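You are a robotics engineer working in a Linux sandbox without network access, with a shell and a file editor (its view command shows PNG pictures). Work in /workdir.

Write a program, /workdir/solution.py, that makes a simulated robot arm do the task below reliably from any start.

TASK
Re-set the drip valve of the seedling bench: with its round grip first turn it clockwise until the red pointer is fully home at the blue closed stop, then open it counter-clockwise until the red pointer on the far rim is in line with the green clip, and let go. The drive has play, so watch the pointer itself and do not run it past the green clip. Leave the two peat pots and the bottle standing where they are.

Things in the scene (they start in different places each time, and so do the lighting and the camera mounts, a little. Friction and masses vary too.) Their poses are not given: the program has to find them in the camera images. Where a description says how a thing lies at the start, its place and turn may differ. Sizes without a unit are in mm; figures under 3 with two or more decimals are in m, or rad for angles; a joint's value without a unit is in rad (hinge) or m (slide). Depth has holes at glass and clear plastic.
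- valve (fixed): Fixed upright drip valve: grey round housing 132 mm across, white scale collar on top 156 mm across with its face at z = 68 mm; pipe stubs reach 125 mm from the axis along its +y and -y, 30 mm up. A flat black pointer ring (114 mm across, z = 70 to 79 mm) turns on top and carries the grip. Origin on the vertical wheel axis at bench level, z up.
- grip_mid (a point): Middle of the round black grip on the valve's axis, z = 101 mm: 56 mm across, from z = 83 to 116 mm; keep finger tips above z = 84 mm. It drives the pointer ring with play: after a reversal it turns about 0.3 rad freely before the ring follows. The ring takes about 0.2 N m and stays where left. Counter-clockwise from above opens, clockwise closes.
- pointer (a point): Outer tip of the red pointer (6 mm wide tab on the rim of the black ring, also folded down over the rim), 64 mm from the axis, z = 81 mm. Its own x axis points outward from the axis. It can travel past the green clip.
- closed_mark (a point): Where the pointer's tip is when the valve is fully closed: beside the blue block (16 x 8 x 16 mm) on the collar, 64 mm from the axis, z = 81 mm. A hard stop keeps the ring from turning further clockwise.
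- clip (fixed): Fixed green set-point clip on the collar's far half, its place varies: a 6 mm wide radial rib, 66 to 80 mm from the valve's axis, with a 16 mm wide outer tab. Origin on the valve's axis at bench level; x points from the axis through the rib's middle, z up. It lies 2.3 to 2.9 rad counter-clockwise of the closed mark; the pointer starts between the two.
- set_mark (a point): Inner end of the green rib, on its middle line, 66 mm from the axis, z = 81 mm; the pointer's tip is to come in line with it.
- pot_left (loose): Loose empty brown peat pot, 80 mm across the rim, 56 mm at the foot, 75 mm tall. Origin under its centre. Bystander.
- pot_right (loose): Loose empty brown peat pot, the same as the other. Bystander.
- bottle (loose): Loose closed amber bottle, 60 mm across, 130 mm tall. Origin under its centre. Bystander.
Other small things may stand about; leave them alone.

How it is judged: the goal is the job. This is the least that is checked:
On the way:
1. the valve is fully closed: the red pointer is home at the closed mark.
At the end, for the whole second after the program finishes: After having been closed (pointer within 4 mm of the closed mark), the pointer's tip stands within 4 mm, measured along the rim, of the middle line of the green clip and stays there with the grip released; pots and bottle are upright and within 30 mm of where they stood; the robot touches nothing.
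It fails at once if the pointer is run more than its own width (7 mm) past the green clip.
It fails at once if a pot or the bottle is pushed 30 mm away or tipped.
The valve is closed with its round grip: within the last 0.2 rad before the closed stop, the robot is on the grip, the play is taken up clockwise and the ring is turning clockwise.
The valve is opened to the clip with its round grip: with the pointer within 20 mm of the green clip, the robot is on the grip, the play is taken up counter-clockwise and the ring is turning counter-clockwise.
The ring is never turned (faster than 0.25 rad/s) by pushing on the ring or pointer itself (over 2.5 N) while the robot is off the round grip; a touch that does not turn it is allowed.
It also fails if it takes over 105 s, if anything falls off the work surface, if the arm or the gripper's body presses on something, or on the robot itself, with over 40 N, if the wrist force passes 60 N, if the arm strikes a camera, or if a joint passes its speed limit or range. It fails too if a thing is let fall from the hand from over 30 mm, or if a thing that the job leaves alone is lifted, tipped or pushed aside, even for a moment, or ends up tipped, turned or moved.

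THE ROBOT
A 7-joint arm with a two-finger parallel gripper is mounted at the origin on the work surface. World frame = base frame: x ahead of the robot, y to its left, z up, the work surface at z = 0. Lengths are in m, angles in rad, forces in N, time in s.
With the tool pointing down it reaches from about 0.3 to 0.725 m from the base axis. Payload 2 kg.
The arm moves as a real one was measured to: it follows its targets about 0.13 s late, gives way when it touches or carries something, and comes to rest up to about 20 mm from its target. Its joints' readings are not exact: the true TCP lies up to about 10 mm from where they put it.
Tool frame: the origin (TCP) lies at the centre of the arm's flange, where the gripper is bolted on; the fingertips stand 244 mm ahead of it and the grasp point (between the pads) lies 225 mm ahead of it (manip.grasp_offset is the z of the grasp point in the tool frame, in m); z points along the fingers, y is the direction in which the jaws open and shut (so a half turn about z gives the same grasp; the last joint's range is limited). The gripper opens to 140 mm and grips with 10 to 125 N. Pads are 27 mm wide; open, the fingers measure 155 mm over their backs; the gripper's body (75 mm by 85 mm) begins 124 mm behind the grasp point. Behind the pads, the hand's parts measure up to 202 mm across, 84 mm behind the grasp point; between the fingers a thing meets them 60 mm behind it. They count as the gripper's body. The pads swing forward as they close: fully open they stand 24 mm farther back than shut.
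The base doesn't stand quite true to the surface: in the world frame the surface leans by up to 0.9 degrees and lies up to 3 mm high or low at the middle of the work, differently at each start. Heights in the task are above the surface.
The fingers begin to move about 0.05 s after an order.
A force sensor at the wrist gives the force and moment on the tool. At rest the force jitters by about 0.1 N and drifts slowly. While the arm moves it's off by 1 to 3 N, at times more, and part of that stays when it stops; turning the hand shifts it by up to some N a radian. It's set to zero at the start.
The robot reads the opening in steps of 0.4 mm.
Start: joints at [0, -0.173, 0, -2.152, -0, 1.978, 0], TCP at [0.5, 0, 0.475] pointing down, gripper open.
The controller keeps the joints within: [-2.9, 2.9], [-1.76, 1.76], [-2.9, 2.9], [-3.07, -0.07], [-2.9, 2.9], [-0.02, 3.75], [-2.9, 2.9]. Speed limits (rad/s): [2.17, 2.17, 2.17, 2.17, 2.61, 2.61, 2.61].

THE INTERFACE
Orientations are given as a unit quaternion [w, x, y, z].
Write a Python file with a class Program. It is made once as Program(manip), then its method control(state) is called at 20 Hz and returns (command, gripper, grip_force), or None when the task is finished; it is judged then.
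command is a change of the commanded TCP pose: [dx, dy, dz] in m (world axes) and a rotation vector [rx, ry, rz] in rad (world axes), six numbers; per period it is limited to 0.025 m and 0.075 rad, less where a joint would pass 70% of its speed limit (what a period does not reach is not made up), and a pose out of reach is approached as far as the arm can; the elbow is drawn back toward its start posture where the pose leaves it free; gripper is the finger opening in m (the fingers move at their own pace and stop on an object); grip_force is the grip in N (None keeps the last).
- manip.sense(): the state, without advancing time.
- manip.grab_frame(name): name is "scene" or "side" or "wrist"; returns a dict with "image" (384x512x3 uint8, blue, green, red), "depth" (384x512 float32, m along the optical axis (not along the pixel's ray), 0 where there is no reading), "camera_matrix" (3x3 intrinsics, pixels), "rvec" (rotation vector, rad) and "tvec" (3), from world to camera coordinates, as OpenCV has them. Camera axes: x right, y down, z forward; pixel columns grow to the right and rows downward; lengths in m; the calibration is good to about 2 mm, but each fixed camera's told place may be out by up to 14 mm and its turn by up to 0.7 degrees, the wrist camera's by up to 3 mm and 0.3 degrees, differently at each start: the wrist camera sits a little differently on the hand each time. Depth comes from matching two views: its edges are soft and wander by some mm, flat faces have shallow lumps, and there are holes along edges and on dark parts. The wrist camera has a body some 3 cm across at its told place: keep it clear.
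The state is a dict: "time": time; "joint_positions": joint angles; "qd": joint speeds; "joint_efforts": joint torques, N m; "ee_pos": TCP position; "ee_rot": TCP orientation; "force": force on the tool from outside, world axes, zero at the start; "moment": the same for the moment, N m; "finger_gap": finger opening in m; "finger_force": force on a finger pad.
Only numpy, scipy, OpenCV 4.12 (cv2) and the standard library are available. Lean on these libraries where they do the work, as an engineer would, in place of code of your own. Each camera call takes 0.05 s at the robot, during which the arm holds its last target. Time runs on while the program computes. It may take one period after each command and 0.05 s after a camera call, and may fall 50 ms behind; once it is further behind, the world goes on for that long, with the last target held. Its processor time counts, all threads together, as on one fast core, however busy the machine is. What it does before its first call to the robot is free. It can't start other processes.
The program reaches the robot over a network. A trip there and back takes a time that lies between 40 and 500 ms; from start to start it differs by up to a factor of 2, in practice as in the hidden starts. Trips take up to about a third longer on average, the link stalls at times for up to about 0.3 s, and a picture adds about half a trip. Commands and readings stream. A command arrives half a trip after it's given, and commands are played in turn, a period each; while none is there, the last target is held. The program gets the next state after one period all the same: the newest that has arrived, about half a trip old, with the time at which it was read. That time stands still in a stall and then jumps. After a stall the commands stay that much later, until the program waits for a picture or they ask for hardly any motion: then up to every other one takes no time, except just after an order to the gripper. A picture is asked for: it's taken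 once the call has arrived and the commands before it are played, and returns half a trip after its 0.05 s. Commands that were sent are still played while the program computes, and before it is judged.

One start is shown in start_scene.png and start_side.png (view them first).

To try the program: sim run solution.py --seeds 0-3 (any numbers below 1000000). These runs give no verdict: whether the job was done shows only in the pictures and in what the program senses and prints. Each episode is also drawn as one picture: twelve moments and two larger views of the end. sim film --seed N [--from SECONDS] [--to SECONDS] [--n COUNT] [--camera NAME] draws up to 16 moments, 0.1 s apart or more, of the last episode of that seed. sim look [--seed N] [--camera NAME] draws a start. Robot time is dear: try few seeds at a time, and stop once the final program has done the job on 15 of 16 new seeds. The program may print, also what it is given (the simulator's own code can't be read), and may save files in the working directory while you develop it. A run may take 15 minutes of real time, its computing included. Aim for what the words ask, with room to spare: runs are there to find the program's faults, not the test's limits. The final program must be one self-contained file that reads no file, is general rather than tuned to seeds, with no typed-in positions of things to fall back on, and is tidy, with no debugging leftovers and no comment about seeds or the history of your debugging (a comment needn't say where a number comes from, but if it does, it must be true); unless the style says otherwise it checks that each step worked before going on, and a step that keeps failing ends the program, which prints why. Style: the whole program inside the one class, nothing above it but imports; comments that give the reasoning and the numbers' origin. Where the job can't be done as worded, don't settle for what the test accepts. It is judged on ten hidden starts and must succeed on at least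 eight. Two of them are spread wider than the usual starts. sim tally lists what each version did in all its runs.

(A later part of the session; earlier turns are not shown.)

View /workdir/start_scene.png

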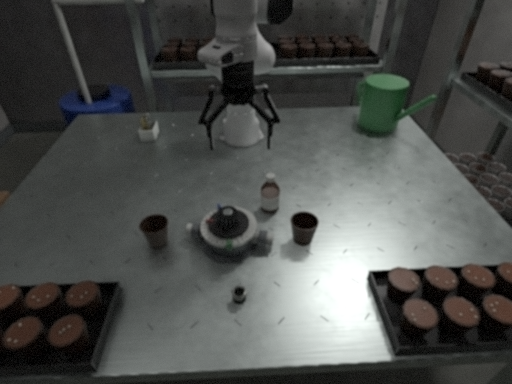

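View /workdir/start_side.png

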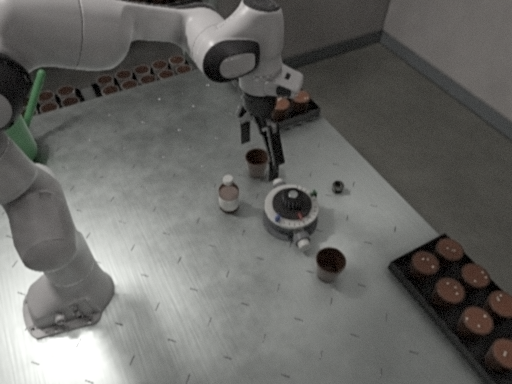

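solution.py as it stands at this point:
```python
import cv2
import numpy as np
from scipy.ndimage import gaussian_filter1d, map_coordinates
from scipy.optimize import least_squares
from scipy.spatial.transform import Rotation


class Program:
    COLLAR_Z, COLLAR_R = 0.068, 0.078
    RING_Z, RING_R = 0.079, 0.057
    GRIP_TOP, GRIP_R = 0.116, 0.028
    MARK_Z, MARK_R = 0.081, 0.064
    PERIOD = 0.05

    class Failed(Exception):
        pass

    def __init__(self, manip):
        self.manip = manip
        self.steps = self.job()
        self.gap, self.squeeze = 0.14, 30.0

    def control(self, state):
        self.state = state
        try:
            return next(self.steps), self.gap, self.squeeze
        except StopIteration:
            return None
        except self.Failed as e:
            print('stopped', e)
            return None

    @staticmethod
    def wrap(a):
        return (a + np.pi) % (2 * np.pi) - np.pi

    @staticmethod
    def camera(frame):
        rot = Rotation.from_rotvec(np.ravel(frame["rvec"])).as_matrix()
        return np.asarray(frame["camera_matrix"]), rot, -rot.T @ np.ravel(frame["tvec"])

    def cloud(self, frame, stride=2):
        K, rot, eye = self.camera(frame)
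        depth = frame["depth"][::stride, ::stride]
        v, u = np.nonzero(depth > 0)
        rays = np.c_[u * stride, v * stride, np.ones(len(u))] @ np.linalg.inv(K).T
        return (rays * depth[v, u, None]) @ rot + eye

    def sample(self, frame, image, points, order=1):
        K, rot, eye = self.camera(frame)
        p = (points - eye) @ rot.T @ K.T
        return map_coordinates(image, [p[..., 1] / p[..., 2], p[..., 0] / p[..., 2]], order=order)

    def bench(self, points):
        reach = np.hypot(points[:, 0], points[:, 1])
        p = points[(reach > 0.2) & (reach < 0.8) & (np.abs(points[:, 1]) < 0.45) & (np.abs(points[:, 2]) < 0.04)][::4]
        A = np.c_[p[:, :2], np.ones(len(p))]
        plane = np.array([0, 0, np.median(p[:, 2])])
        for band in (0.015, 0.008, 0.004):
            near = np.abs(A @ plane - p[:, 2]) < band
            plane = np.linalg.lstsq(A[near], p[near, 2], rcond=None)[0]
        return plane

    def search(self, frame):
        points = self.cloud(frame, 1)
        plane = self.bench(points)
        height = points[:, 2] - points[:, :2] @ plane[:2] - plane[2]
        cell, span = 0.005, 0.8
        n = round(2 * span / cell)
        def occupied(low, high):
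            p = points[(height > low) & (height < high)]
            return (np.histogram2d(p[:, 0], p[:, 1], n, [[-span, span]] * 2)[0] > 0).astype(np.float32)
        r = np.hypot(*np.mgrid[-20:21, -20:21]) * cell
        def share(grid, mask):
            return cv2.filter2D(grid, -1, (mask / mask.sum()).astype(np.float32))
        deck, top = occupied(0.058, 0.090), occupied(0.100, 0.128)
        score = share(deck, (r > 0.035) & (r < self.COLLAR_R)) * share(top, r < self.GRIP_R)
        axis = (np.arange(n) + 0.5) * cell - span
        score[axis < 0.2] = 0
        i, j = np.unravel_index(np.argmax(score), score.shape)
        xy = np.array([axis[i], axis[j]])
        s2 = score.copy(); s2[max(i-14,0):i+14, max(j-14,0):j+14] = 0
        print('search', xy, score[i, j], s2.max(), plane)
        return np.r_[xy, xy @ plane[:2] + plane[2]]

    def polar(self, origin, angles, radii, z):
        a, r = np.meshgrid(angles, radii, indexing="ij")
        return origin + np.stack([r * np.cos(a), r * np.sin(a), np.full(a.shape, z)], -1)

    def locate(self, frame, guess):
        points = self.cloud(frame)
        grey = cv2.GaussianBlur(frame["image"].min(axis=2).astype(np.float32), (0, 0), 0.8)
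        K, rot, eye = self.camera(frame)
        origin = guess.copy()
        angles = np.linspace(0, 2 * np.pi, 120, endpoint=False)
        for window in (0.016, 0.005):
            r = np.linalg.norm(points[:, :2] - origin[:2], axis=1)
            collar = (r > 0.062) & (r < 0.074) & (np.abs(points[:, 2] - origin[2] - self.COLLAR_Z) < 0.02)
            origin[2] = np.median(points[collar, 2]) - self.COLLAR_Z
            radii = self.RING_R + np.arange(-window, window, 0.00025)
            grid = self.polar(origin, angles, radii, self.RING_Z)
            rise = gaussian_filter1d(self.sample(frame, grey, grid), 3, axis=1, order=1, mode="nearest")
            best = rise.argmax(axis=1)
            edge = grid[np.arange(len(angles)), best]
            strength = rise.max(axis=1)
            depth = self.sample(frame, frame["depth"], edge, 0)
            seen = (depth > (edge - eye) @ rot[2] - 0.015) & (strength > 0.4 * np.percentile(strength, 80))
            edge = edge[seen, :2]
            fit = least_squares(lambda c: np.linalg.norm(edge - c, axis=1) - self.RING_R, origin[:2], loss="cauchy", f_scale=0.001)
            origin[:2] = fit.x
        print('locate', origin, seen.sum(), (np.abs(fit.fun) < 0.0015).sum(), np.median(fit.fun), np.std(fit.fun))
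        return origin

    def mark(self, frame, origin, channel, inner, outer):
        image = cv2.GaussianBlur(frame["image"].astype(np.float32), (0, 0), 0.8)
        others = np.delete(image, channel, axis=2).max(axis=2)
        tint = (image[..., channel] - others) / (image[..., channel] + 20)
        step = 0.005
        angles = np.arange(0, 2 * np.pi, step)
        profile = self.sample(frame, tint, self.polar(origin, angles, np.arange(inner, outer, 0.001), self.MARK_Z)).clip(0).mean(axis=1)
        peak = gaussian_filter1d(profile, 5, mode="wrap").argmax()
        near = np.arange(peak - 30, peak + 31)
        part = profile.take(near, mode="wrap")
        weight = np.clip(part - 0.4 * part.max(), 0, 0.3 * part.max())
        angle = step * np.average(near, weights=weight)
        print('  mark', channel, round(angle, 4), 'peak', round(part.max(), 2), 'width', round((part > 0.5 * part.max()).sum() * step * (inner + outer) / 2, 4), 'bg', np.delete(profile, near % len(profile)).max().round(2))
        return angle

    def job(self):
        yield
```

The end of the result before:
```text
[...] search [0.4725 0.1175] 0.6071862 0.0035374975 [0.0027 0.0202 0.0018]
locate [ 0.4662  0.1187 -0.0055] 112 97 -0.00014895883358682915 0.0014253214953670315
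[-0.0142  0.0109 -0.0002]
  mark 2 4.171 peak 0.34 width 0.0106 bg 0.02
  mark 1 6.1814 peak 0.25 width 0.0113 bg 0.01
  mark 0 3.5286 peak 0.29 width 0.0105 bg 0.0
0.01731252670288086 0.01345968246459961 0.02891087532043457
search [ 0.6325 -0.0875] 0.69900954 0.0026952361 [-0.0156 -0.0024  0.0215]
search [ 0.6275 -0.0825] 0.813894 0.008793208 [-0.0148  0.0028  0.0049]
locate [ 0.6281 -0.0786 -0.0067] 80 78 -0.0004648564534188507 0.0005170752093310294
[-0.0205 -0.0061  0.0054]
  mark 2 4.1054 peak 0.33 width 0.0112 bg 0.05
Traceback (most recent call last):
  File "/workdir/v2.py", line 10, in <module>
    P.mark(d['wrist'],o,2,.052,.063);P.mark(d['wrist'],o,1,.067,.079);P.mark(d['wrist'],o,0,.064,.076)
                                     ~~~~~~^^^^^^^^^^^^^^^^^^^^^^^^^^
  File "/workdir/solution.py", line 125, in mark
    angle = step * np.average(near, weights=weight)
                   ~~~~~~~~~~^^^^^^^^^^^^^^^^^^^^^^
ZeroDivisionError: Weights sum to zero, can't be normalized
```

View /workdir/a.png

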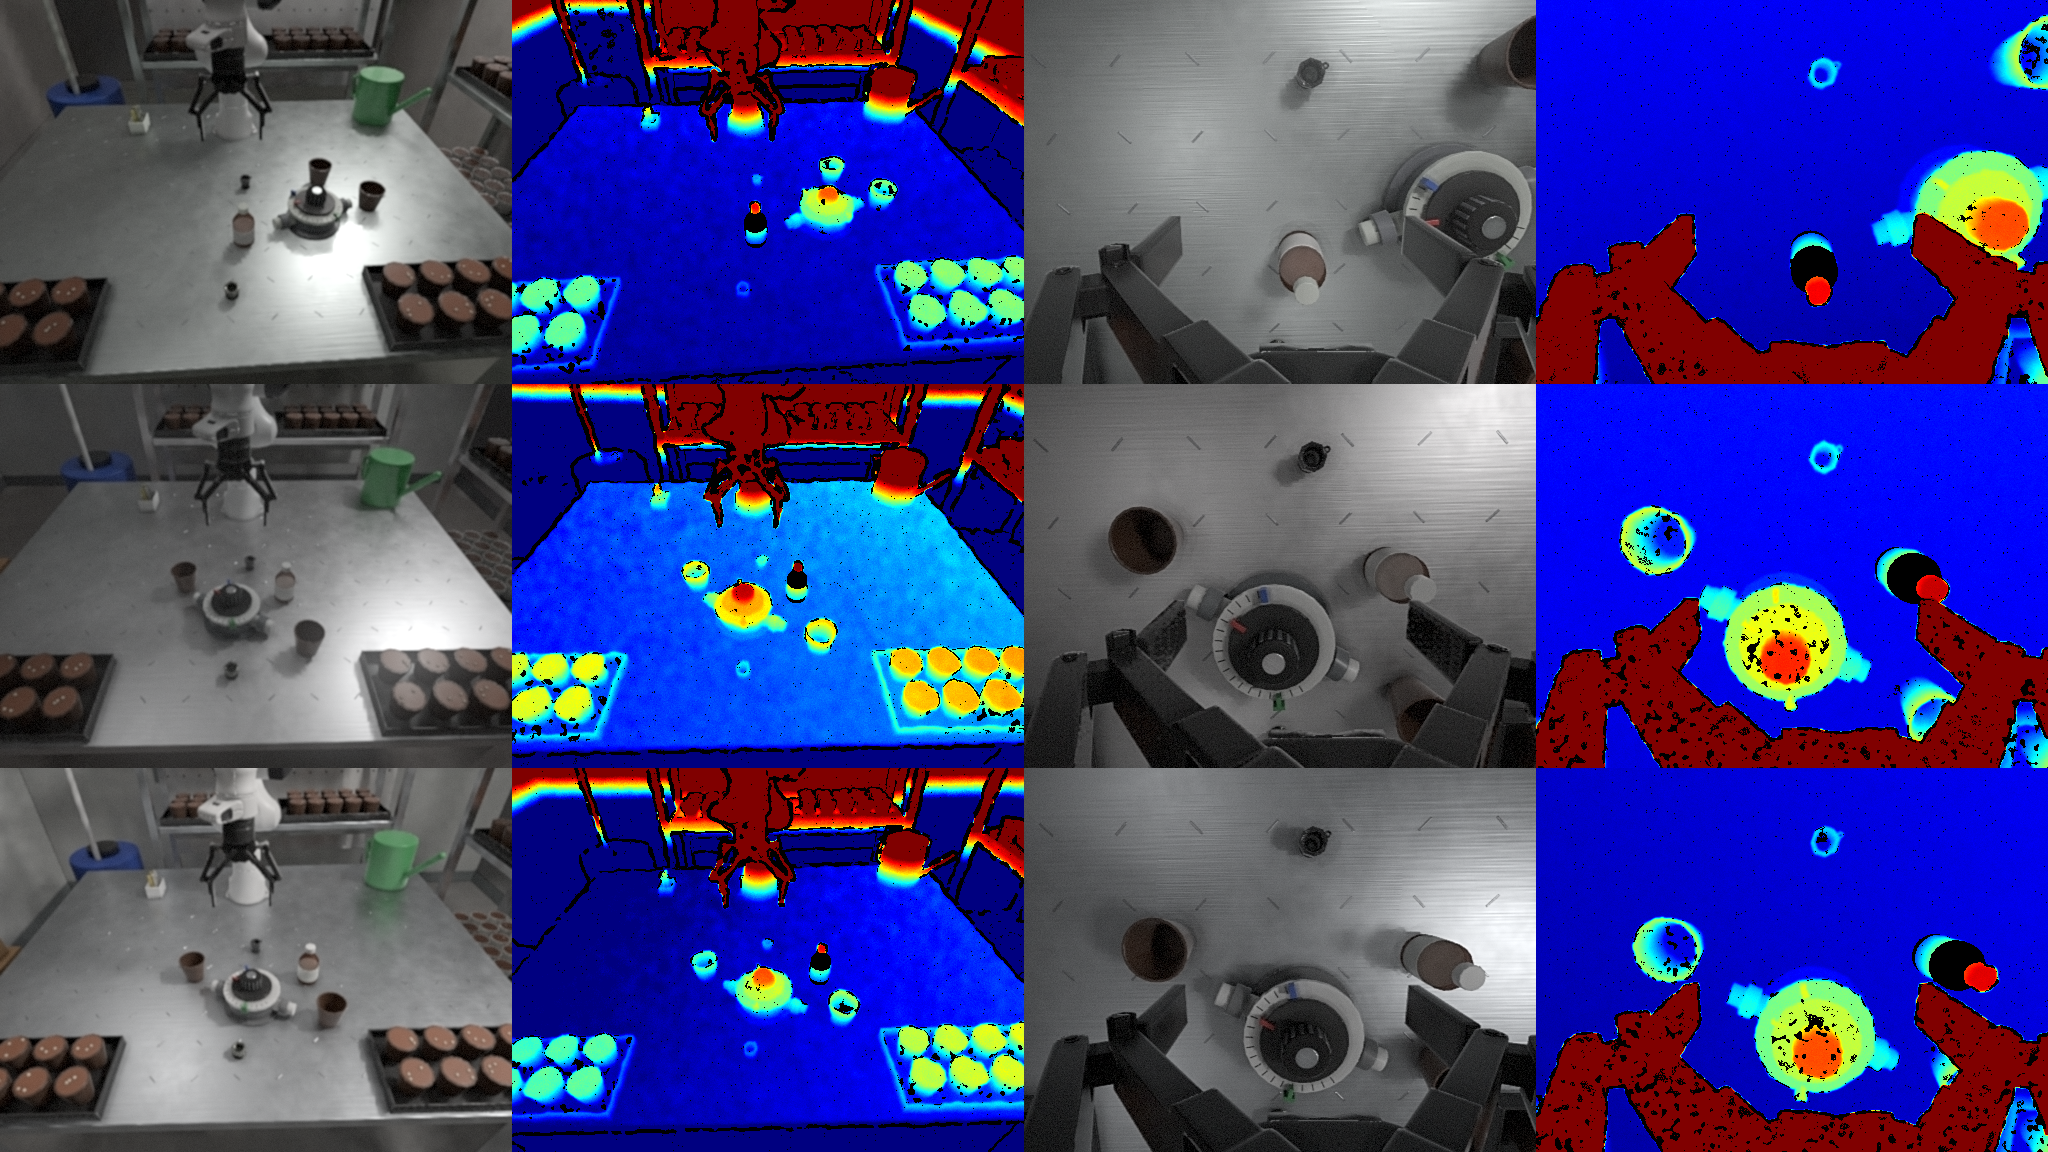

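```bash
cd /workdir; python3 - <<'E'
s=open('solution.py').read()
s=s[:s.index('    def job(self):')]
s=s.replace("        angle = step * np.average","        if part.max() < 0.03: return None\n        angle = step * np.average")
s=s.replace("        self.state = state\n","        self.state = state\n        if hasattr(self,'pos'): self.log.append((state,self.pos.copy(),self.yaw))\n")
s=s.replace("        except StopIteration:\n","        except StopIteration:\n            import pickle,time;pickle.dump((self.log,self.frames),open('/workdir/data/e_%d.pkl'%(time.time()*1000),'wb'))\n")
s+='''
    def hand(self):
        rot = Rotation.from_quat(self.state["ee_rot"], scalar_first=True)
        return self.state["ee_pos"] + rot.apply([0, 0, 0.225]), rot
    def wait(self, t):
        for _ in range(round(t / .05)): yield np.zeros(6)
    def move(self, pos, yaw, v=0.2, w=1.0):
        d = np.r_[pos - self.pos, 0, 0, yaw - self.yaw]
        n = max(int(np.ceil(1.5 * max(np.linalg.norm(d[:3]) / v, abs(d[5]) / w) / .05)), 4)
        t = np.linspace(0, 1, n + 1)
        for s in np.diff(t * t * (3 - 2 * t)):
            self.pos = self.pos + s * d[:3]; self.yaw += s * d[5]
            yield s * d
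    def rep(self, tag):
        p, r = self.hand(); m = r.as_matrix()
        print(tag, 't', self.state['time'], 'err', (p - self.pos) * 1000, 'tilt', m[:2, 2], 'yawerr', round(self.wrap(np.arctan2(m[1, 0], m[0, 0]) - self.yaw),4), 'F', self.state['force'].round(1), 'M', self.state['moment'].round(2), 'q', self.state['joint_positions'][[0,2,4,6]].round(2), 'gap', round(self.state['finger_gap'],4), round(self.state['finger_force'],1))
    def look(self):
        f = self.manip.grab_frame('wrist'); self.o = self.locate(f, self.o); self.frames.append((f, self.o.copy()))
        print('   off', (self.hand()[0] - self.o) * 1000)
        return self.mark(f, self.o, 2, .052, .063), self.mark(f, self.o, 1, .067, .079), self.mark(f, self.o, 0, .064, .076)
    def job(self):
        np.set_printoptions(precision=4, suppress=True, linewidth=200)
        self.log, self.frames = [], []
        self.pos, self.yaw = np.array([.5, 0, .25]), 0.
        self.o = self.search(self.manip.grab_frame('scene')); self.o[2] = 0
        yield from self.move(self.o + [0, 0, .19], 0)
        yield from self.wait(1); self.rep('over')
        p, g, b = self.look()
        self.gap = 0.09
        for y in (-1.5, 1.5, b - np.pi + .3):
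            yield from self.move(self.pos, y)
            yield from self.wait(1); self.rep('over'); self.look()
        for z in (.16, .16, .16, .112, .112):
            yield from self.move(self.pos + self.o + [0, 0, z] - self.hand()[0], self.yaw, v=.08)
            yield from self.wait(1); self.rep('servo'); self.look()
        self.gap = 0.03
        yield from self.wait(1.5); self.rep('grip'); self.look()
        yield from self.move(self.pos, self.yaw - (p - b - .2), w=.6)
        yield from self.wait(.7); self.rep('cw'); self.look()
        for _ in range(5):
            yield from self.move(self.pos, self.yaw - .1, w=.3)
            yield from self.wait(.7); self.rep('cw'); self.look()
        for d in (.5, .6, .6, .6, .03, .03, .03):
            yield from self.move(self.pos, self.yaw + d, w=.6)
            yield from self.wait(.7); self.rep('ccw'); self.look()
        self.gap = .09
        yield from self.wait(1.); self.rep('rel'); self.look()
'''
open('explore.py','w').write(s)
E
sim run explore.py --seeds 0
```

```text
seed 0: ran (57.64 s, 0.09 s of it while the program computed)
  peaks (forces smoothed over 0.04 s; joint_speed as a share of its limit): {'wrist_N': 8.24, 'joint_speed': 0.38}
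  printed:
    search [ 0.5975 -0.0225] 0.7301226 0.0042618425 [-0.0093  0.017   0.0203]
    over t 2.2333 err [-3.1807  1.93   -5.0305] tilt [-0.0053 -0.0023] yawerr -0.0104 F [-0.2  0.4 -0.7] M [ 0.03  0.01 -0.01] q [-0.02 -0.02 -0.   -0.02] gap 0.1399 0.0
    locate [ 0.6006 -0.016  -0.0018] 117 88 -0.0008249934922464064 0.0008780194563425721
       off [ -6.2794  -4.5927 186.7727]
      mark 2 4.0917 peak 0.38 width 0.0092 bg 0.02
      mark 1 0.0905 peak 0.24 width 0.012 bg 0.0
      mark 0 3.2943 peak 0.34 width 0.0084 bg 0.0
    over t 6.0417 err [-3.335  -3.5497 -4.8684] tilt [-0.0053 -0.0085] yawerr 0.0198 F [ 1.8 -2.4 -0.2] M [ 0.04 -0.09 -0.01] q [ 0.01 -0.05 -0.    1.44] gap 0.0899 0.0
    locate [ 0.5999 -0.0159 -0.0019] 112 94 -0.0008147435650675723 0.0006505123640556875
       off [ -5.7485 -10.1794 186.9933]
      mark 2 4.0975 peak 0.31 width 0.0092 bg 0.01
      mark 1 0.1106 peak 0.24 width 0.011 bg 0.01
      mark 0 3.3044 peak 0.31 width 0.0105 bg 0.0
    over t 12.0917 err [-3.036   3.5783 -4.7531] tilt [-0.0043  0.0119] yawerr -0.0148 F [-2.4 -1.4 -0.2] M [-0.11 -0.04  0.02] q [-0.11  0.07 -0.   -1.52] gap 0.0899 0.0
    locate [ 0.6013 -0.0149 -0.0017] 110 90 -0.000624403821265572 0.0011239494494517767
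       off [ -6.8691  -4.0367 186.9651]
      mark 2 4.0822 peak 0.4 width 0.0089 bg 0.01
      mark 1 0.0662 peak 0.23 width 0.0106 bg 0.01
      mark 0 3.3006 peak 0.29 width 0.0098 bg 0.0
    over t 15.2417 err [-3.2935 -1.7043 -5.0168] tilt [-0.0052 -0.0003] yawerr 0.0182 F [-1.1  0.1 -0.2] M [-0.02  0.01  0.01] q [-0.04 -0.    0.   -0.51] gap 0.0899 0.0
    locate [ 0.6004 -0.0158 -0.0017] 115 101 -0.000941410728780151 0.0010137916700153145
       off [ -6.1788  -8.4235 186.6423]
      mark 2 4.094 peak 0.38 width 0.0086 bg 0.01
      mark 1 0.0779 peak 0.23 width 0.0117 bg 0.01
      mark 0 3.2948 peak 0.33 width 0.0095 bg 0.0
    servo t 17.2917 err [-3.3167 -3.1583 -3.137 ] tilt [-0.0119 -0.0004] yawerr 0.0167 F [-1.1 -0.3 -0.1] M [-0.03 -0.01  0.03] q [-0.03 -0.   -0.   -0.5 ] gap 0.0899 0.0
    locate [ 0.6009 -0.0156 -0.0017] 112 88 -0.0008819425129655452 0.0009367188014019037
       off [ -0.489   -1.5996 161.9389]
      mark 2 4.0896 peak 0.4 width 0.0086 bg 0.02
      mark 1 0.081 peak 0.23 width 0.0117 bg 0.01
      mark 0 3.2931 peak 0.33 width 0.0084 bg 0.01
    servo t 19.0083 err [-3.4777 -4.1571 -1.1179] tilt [-0.0109 -0.0004] yawerr 0.0159 F [-1.1 -0.2 -0.2] M [-0.04  0.01 -0.  ] q [-0.02 -0.    0.   -0.5 ] gap 0.0899 0.0
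    locate [ 0.6004 -0.0157 -0.0017] 114 91 -0.0008854551995900531 0.0010824608033984614
       off [  0.2601  -0.9621 162.0341]
      mark 2 4.0955 peak 0.38 width 0.0086 bg 0.01
      mark 1 0.079 peak 0.24 width 0.0113 bg 0.0
      mark 0 3.2934 peak 0.33 width 0.0088 bg 0.0
    servo t 20.7667 err [-2.8126 -4.1938  0.2296] tilt [-0.0104 -0.0003] yawerr 0.0157 F [-1.  -0.1 -0.1] M [-0.03 -0.   -0.  ] q [-0.02 -0.    0.   -0.49] gap 0.0899 0.0
    locate [ 0.6005 -0.0158 -0.0017] 113 88 -0.0009696881410370742 0.0011102228861392157
       off [  0.6419   0.0459 161.3521]
      mark 2 4.0964 peak 0.38 width 0.0083 bg 0.02
      mark 1 0.0813 peak 0.23 width 0.0113 bg 0.01
      mark 0 3.293 peak 0.34 width 0.0088 bg 0.01
    servo t 23.25 err [-1.7052 -4.2004  0.2719] tilt [-0.0107 -0.0004] yawerr 0.0158 F [-1.1  0.2  0. ] M [-0.02  0.02  0.01] q [-0.02 -0.   -0.   -0.49] gap 0.0899 0.0
    locate [ 0.6011 -0.0155 -0.0019] 92 69 -0.0008700230117964745 0.0010941066987954103
       off [  0.4504  -0.2301 112.2462]
      mark 2 4.086 peak 0.42 width 0.0078 bg 0.02
      mark 1 0.0786 peak 0.26 width 0.0124 bg 0.0
      mark 0 3.2897 peak 0.34 width 0.0088 bg 0.01
    servo t 24.9667 err [-1.4018 -4.2369  0.2544] tilt [-0.0108 -0.0004] yawerr 0.0157 F [-1.3  0.3  0.2] M [-0.02  0.01  0.01] q [-0.02 -0.   -0.   -0.49] gap 0.0899 0.0
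    locate [ 0.6011 -0.0157 -0.0019] 92 65 -0.0006796522435430323 0.0012715391479862113
       off [  0.2692   0.1087 111.9333]
      mark 2 4.083 peak 0.41 width 0.0078 bg 0.02
      mark 1 0.0811 peak 0.26 width 0.0128 bg 0.01
      mark 0 3.2866 peak 0.34 width 0.0084 bg 0.01
    grip t 26.9167 err [-1.5544 -3.6675  0.6501] tilt [-0.0107  0.0004] yawerr 0.0155 F [-2.6 -1.3  2.6] M [-0.43  0.52  0.01] q [-0.02 -0.    0.   -0.49] gap 0.0536 30.2
    locate [ 0.6013 -0.0157 -0.0019] 84 57 -0.0005914630797938213 0.0013920549411866694
       off [  0.0082   0.6779 112.3717]
      mark 2 4.0808 peak 0.41 width 0.0078 bg 0.01
      mark 0 3.2858 peak 0.34 width 0.0088 bg 0.0
    cw t 29.775 err [-1.5749 -3.5756  0.6861] tilt [-0.0109 -0.0074] yawerr 0.0346 F [-0.7  0.3  0.9] M [0.34 0.2  0.2 ] q [ 0.01 -0.03  0.    0.09] gap 0.0536 30.1
    locate [ 0.6008 -0.0161 -0.0017] 90 66 -0.0006249866768450879 0.001285783002489944
       off [  0.4378   1.2318 112.1688]
      mark 2 3.6287 peak 0.38 width 0.0078 bg 0.01
      mark 1 0.1035 peak 0.25 width 0.0124 bg 0.01
      mark 0 3.2886 peak 0.34 width 0.0084 bg 0.0
    cw t 31.7083 err [-1.576  -3.5738  0.6866] tilt [-0.0109 -0.0074] yawerr 0.0289 F [-0.4 -0.1  0.8] M [0.35 0.12 0.19] q [ 0.01 -0.03  0.    0.19] gap 0.0536 30.1
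    locate [ 0.601  -0.016  -0.0017] 89 62 -0.0006461028609488911 0.0012345968698048281
       off [  0.2229   1.0637 112.1767]
      mark 2 3.5268 peak 0.41 width 0.008 bg 0.02
      mark 1 0.1053 peak 0.25 width 0.0128 bg 0.0
      mark 0 3.2919 peak 0.34 width 0.0084 bg 0.0
    cw t 33.6 err [-1.5795 -3.5755  0.6818] tilt [-0.0109 -0.0074] yawerr 0.0286 F [ 0.4 -0.2  0.5] M [0.34 0.02 0.18] q [ 0.01 -0.03  0.    0.29] gap 0.0536 30.1
    locate [ 0.6012 -0.0158 -0.0017] 89 60 -0.00047628514326571864 0.0010083210623769154
       off [  0.0243   0.9055 112.1375]
      mark 2 3.4323 peak 0.42 width 0.0075 bg 0.02
      mark 1 0.1064 peak 0.25 width 0.0128 bg 0.0
      mark 0 3.2952 peak 0.34 width 0.0088 bg 0.0
    cw t 35.3583 err [-1.5766 -3.5712  0.688 ] tilt [-0.0109 -0.0074] yawerr 0.0721 F [ 0.1 -0.2  1.1] M [0.32 0.14 1.31] q [ 0.01 -0.03  0.    0.35] gap 0.0536 29.7
    locate [ 0.6013 -0.0156 -0.0017] 87 60 -0.000556487728140577 0.0009581430672255591
       off [ -0.0778   0.7102 112.2085]
      mark 2 3.4075 peak 0.42 width 0.0075 bg 0.02
      mark 1 0.1051 peak 0.26 width 0.0128 bg 0.0
      mark 0 3.2972 peak 0.34 width 0.0091 bg 0.0
    cw t 37.15 err [ 0.6048 -4.7186  0.6365] tilt [-0.0043 -0.0079] yawerr 0.0766 F [ 1.7 -1.9  0.5] M [-0.51 -0.27  1.44] q [ 0.01 -0.03  0.    0.44] gap 0.0536 30.4
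    locate [ 0.6013 -0.0155 -0.0017] 90 60 -0.0007307652734341204 0.0009467728864602027
       off [  2.0825  -0.5867 112.1416]
      mark 2 3.4094 peak 0.41 width 0.0078 bg 0.01
      mark 1 0.1071 peak 0.24 width 0.0124 bg 0.02
      mark 0 3.2978 peak 0.33 width 0.0095 bg 0.01
    cw t 38.9 err [ 2.0525 -5.9849  0.6816] tilt [ 0.     -0.0081] yawerr 0.0792 F [ 2.5 -2.8  0.5] M [-0.85 -0.44  1.43] q [ 0.01 -0.03  0.    0.54] gap 0.0536 31.8
    locate [ 0.6012 -0.0155 -0.0017] 89 64 -0.0007314643363696971 0.0008033212613341479
       off [  3.6289  -1.8266 112.2142]
      mark 2 3.4068 peak 0.4 width 0.0078 bg 0.01
      mark 1 0.0852 peak 0.23 width 0.0095 bg 0.0
      mark 0 3.2993 peak 0.33 width 0.0098 bg 0.02
    ccw t 41.3667 err [ 2.6751 -4.4083  0.7118] tilt [0.002  0.0012] yawerr -0.0264 F [ 2.5 -2.1 -0.9] M [-0.95 -0.68 -0.2 ] q [-0.03  0.01 -0.    0.15] gap 0.0536 31.1
    locate [ 0.6007 -0.0158 -0.0017] 92 63 -0.0007212193906188068 0.0011784910105357236
       off [  4.7544   0.0585 112.204 ]
      mark 2 3.4579 peak 0.42 width 0.0075 bg 0.01
      mark 1 0.1025 peak 0.25 width 0.0124 bg 0.0
      mark 0 3.2913 peak 0.34 width 0.0084 bg 0.01
    ccw t 44.1167 err [ 2.6695 -1.7621  0.692 ] tilt [0.0021 0.0067] yawerr -0.027 F [-3.1 -1.4  3.2] M [-0.43  0.72 -0.19] q [-0.06  0.04 -0.01 -0.45] gap 0.0536 31.4
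    locate [ 0.6014 -0.0155 -0.0018] 89 62 -0.0006400658228796138 0.0013983853793903365
       off [  4.0473   2.3593 112.2785]
      mark 2 4.059 peak 0.41 width 0.008 bg 0.01
      mark 1 0.1287 peak 0.1 width 0.0073 bg 0.01
      mark 0 3.2887 peak 0.34 width 0.0088 bg 0.01
    ccw t 46.95 err [1.0154 0.1978 0.6348] tilt [-0.0027  0.0106] yawerr -0.0278 F [-5.5 -1.2  5.9] M [-0.21  1.17 -0.18] q [-0.08  0.06 -0.01 -1.05] gap 0.0536 31.6
    locate [ 0.6012 -0.0151 -0.0021] 85 61 -0.0006870502730069936 0.001294527580826062
       off [  2.6052   3.9698 112.5478]
      mark 2 4.664 peak 0.4 width 0.0078 bg 0.03
      mark 0 3.294 peak 0.31 width 0.0095 bg 0.05
    ccw t 49.6667 err [-1.3185  0.9014  0.6819] tilt [-0.0094  0.0122] yawerr -0.0287 F [-7.5 -2.8  5.8] M [-0.35  1.48 -0.18] q [-0.08  0.06 -0.01 -1.64] gap 0.0536 31.6
    locate [ 0.6007 -0.0141 -0.0022] 91 82 -0.0007708788287851334 0.0009155043766304531
       off [  0.7522   3.6505 112.6495]
      mark 2 5.2678 peak 0.43 width 0.008 bg 0.03
      mark 1 0.0517 peak 0.24 width 0.0102 bg 0.01
      mark 0 3.3129 peak 0.3 width 0.0098 bg 0.0
    ccw t 51.1 err [-1.4476  0.9059  0.6829] tilt [-0.0097  0.0122] yawerr -0.0267 F [-7.9 -3.   6. ] M [-0.37  1.5  -0.18] q [-0.08  0.06 -0.01 -1.68] gap 0.0536 31.6
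    locate [ 0.6007 -0.0141 -0.0022] 90 84 -0.000720853008700801 0.0008032281172916537
       off [  0.6812   3.6261 112.6648]
      mark 2 5.2993 peak 0.43 width 0.0078 bg 0.02
      mark 1 0.0536 peak 0.24 width 0.0095 bg 0.01
      mark 0 3.3138 peak 0.3 width 0.0102 bg 0.0
    ccw t 52.6 err [-1.5791  0.833   0.6694] tilt [-0.0101  0.0109] yawerr -0.0252 F [-7.9 -2.5  5.8] M [-0.11  1.51 -0.2 ] q [-0.08  0.06 -0.01 -1.71] gap 0.0536 31.6
    locate [ 0.6007 -0.0141 -0.0023] 90 85 -0.0007434270260905096 0.0007247958763083158
       off [  0.5155   3.6336 112.719 ]
      mark 2 5.3314 peak 0.43 width 0.0078 bg 0.03
      mark 1 0.0559 peak 0.24 width 0.0091 bg 0.01
      mark 0 3.3101 peak 0.3 width 0.0095 bg 0.0
    ccw t 54.05 err [-1.7048  0.7985  0.6487] tilt [-0.0106  0.0086] yawerr -0.0239 F [-8.2 -2.4  6.3] M [-0.02  1.53 -0.18] q [-0.07  0.05 -0.01 -1.74] gap 0.0536 31.6
    locate [ 0.6009 -0.0142 -0.0022] 89 84 -0.0006440017235961326 0.000856503209749269
       off [  0.1939   3.6582 112.6519]
      mark 2 5.3582 peak 0.42 width 0.008 bg 0.01
      mark 1 0.0535 peak 0.24 width 0.0095 bg 0.01
      mark 0 3.3149 peak 0.3 width 0.0102 bg 0.0
    rel t 55.5667 err [-1.6853  0.9681 -0.1807] tilt [-0.0103  0.0058] yawerr -0.0131 F [-2.6 -1.9 -0.3] M [-0.13 -0.05  0.03] q [-0.06  0.04 -0.01 -1.75] gap 0.0899 0.0
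    locate [ 0.6007 -0.0145 -0.0021] 95 90 -0.0008052274486691005 0.0007033085775935863
       off [  0.3919   4.1507 111.7256]
      mark 2 5.3622 peak 0.42 width 0.008 bg 0.01
      mark 1 0.0586 peak 0.24 width 0.0095 bg 0.01
      mark 0 3.3078 peak 0.3 width 0.0091 bg 0.01
seed 0 drawn, picture: /workdir/pics/film_7_0.png
1 run
```

```bash
cd /workdir; cat > v3.py <<'E'
import numpy as np, pickle, glob, cv2,sys
log,fr=pickle.load(open(sorted(glob.glob('data/e_*'))[-1],'rb'))
I=[cv2.convertScaleAbs(fr[i][0]['image'],alpha=1.5) for i in (0,2,6,8,9,10,13,15,16,18,19,23)]
cv2.imwrite('a.png',np.vstack([np.hstack(I[i:i+4]) for i in (0,4,8)]))
E
python3 v3.py
```

View /workdir/a.png

View /workdir/pics/film_7_0.png

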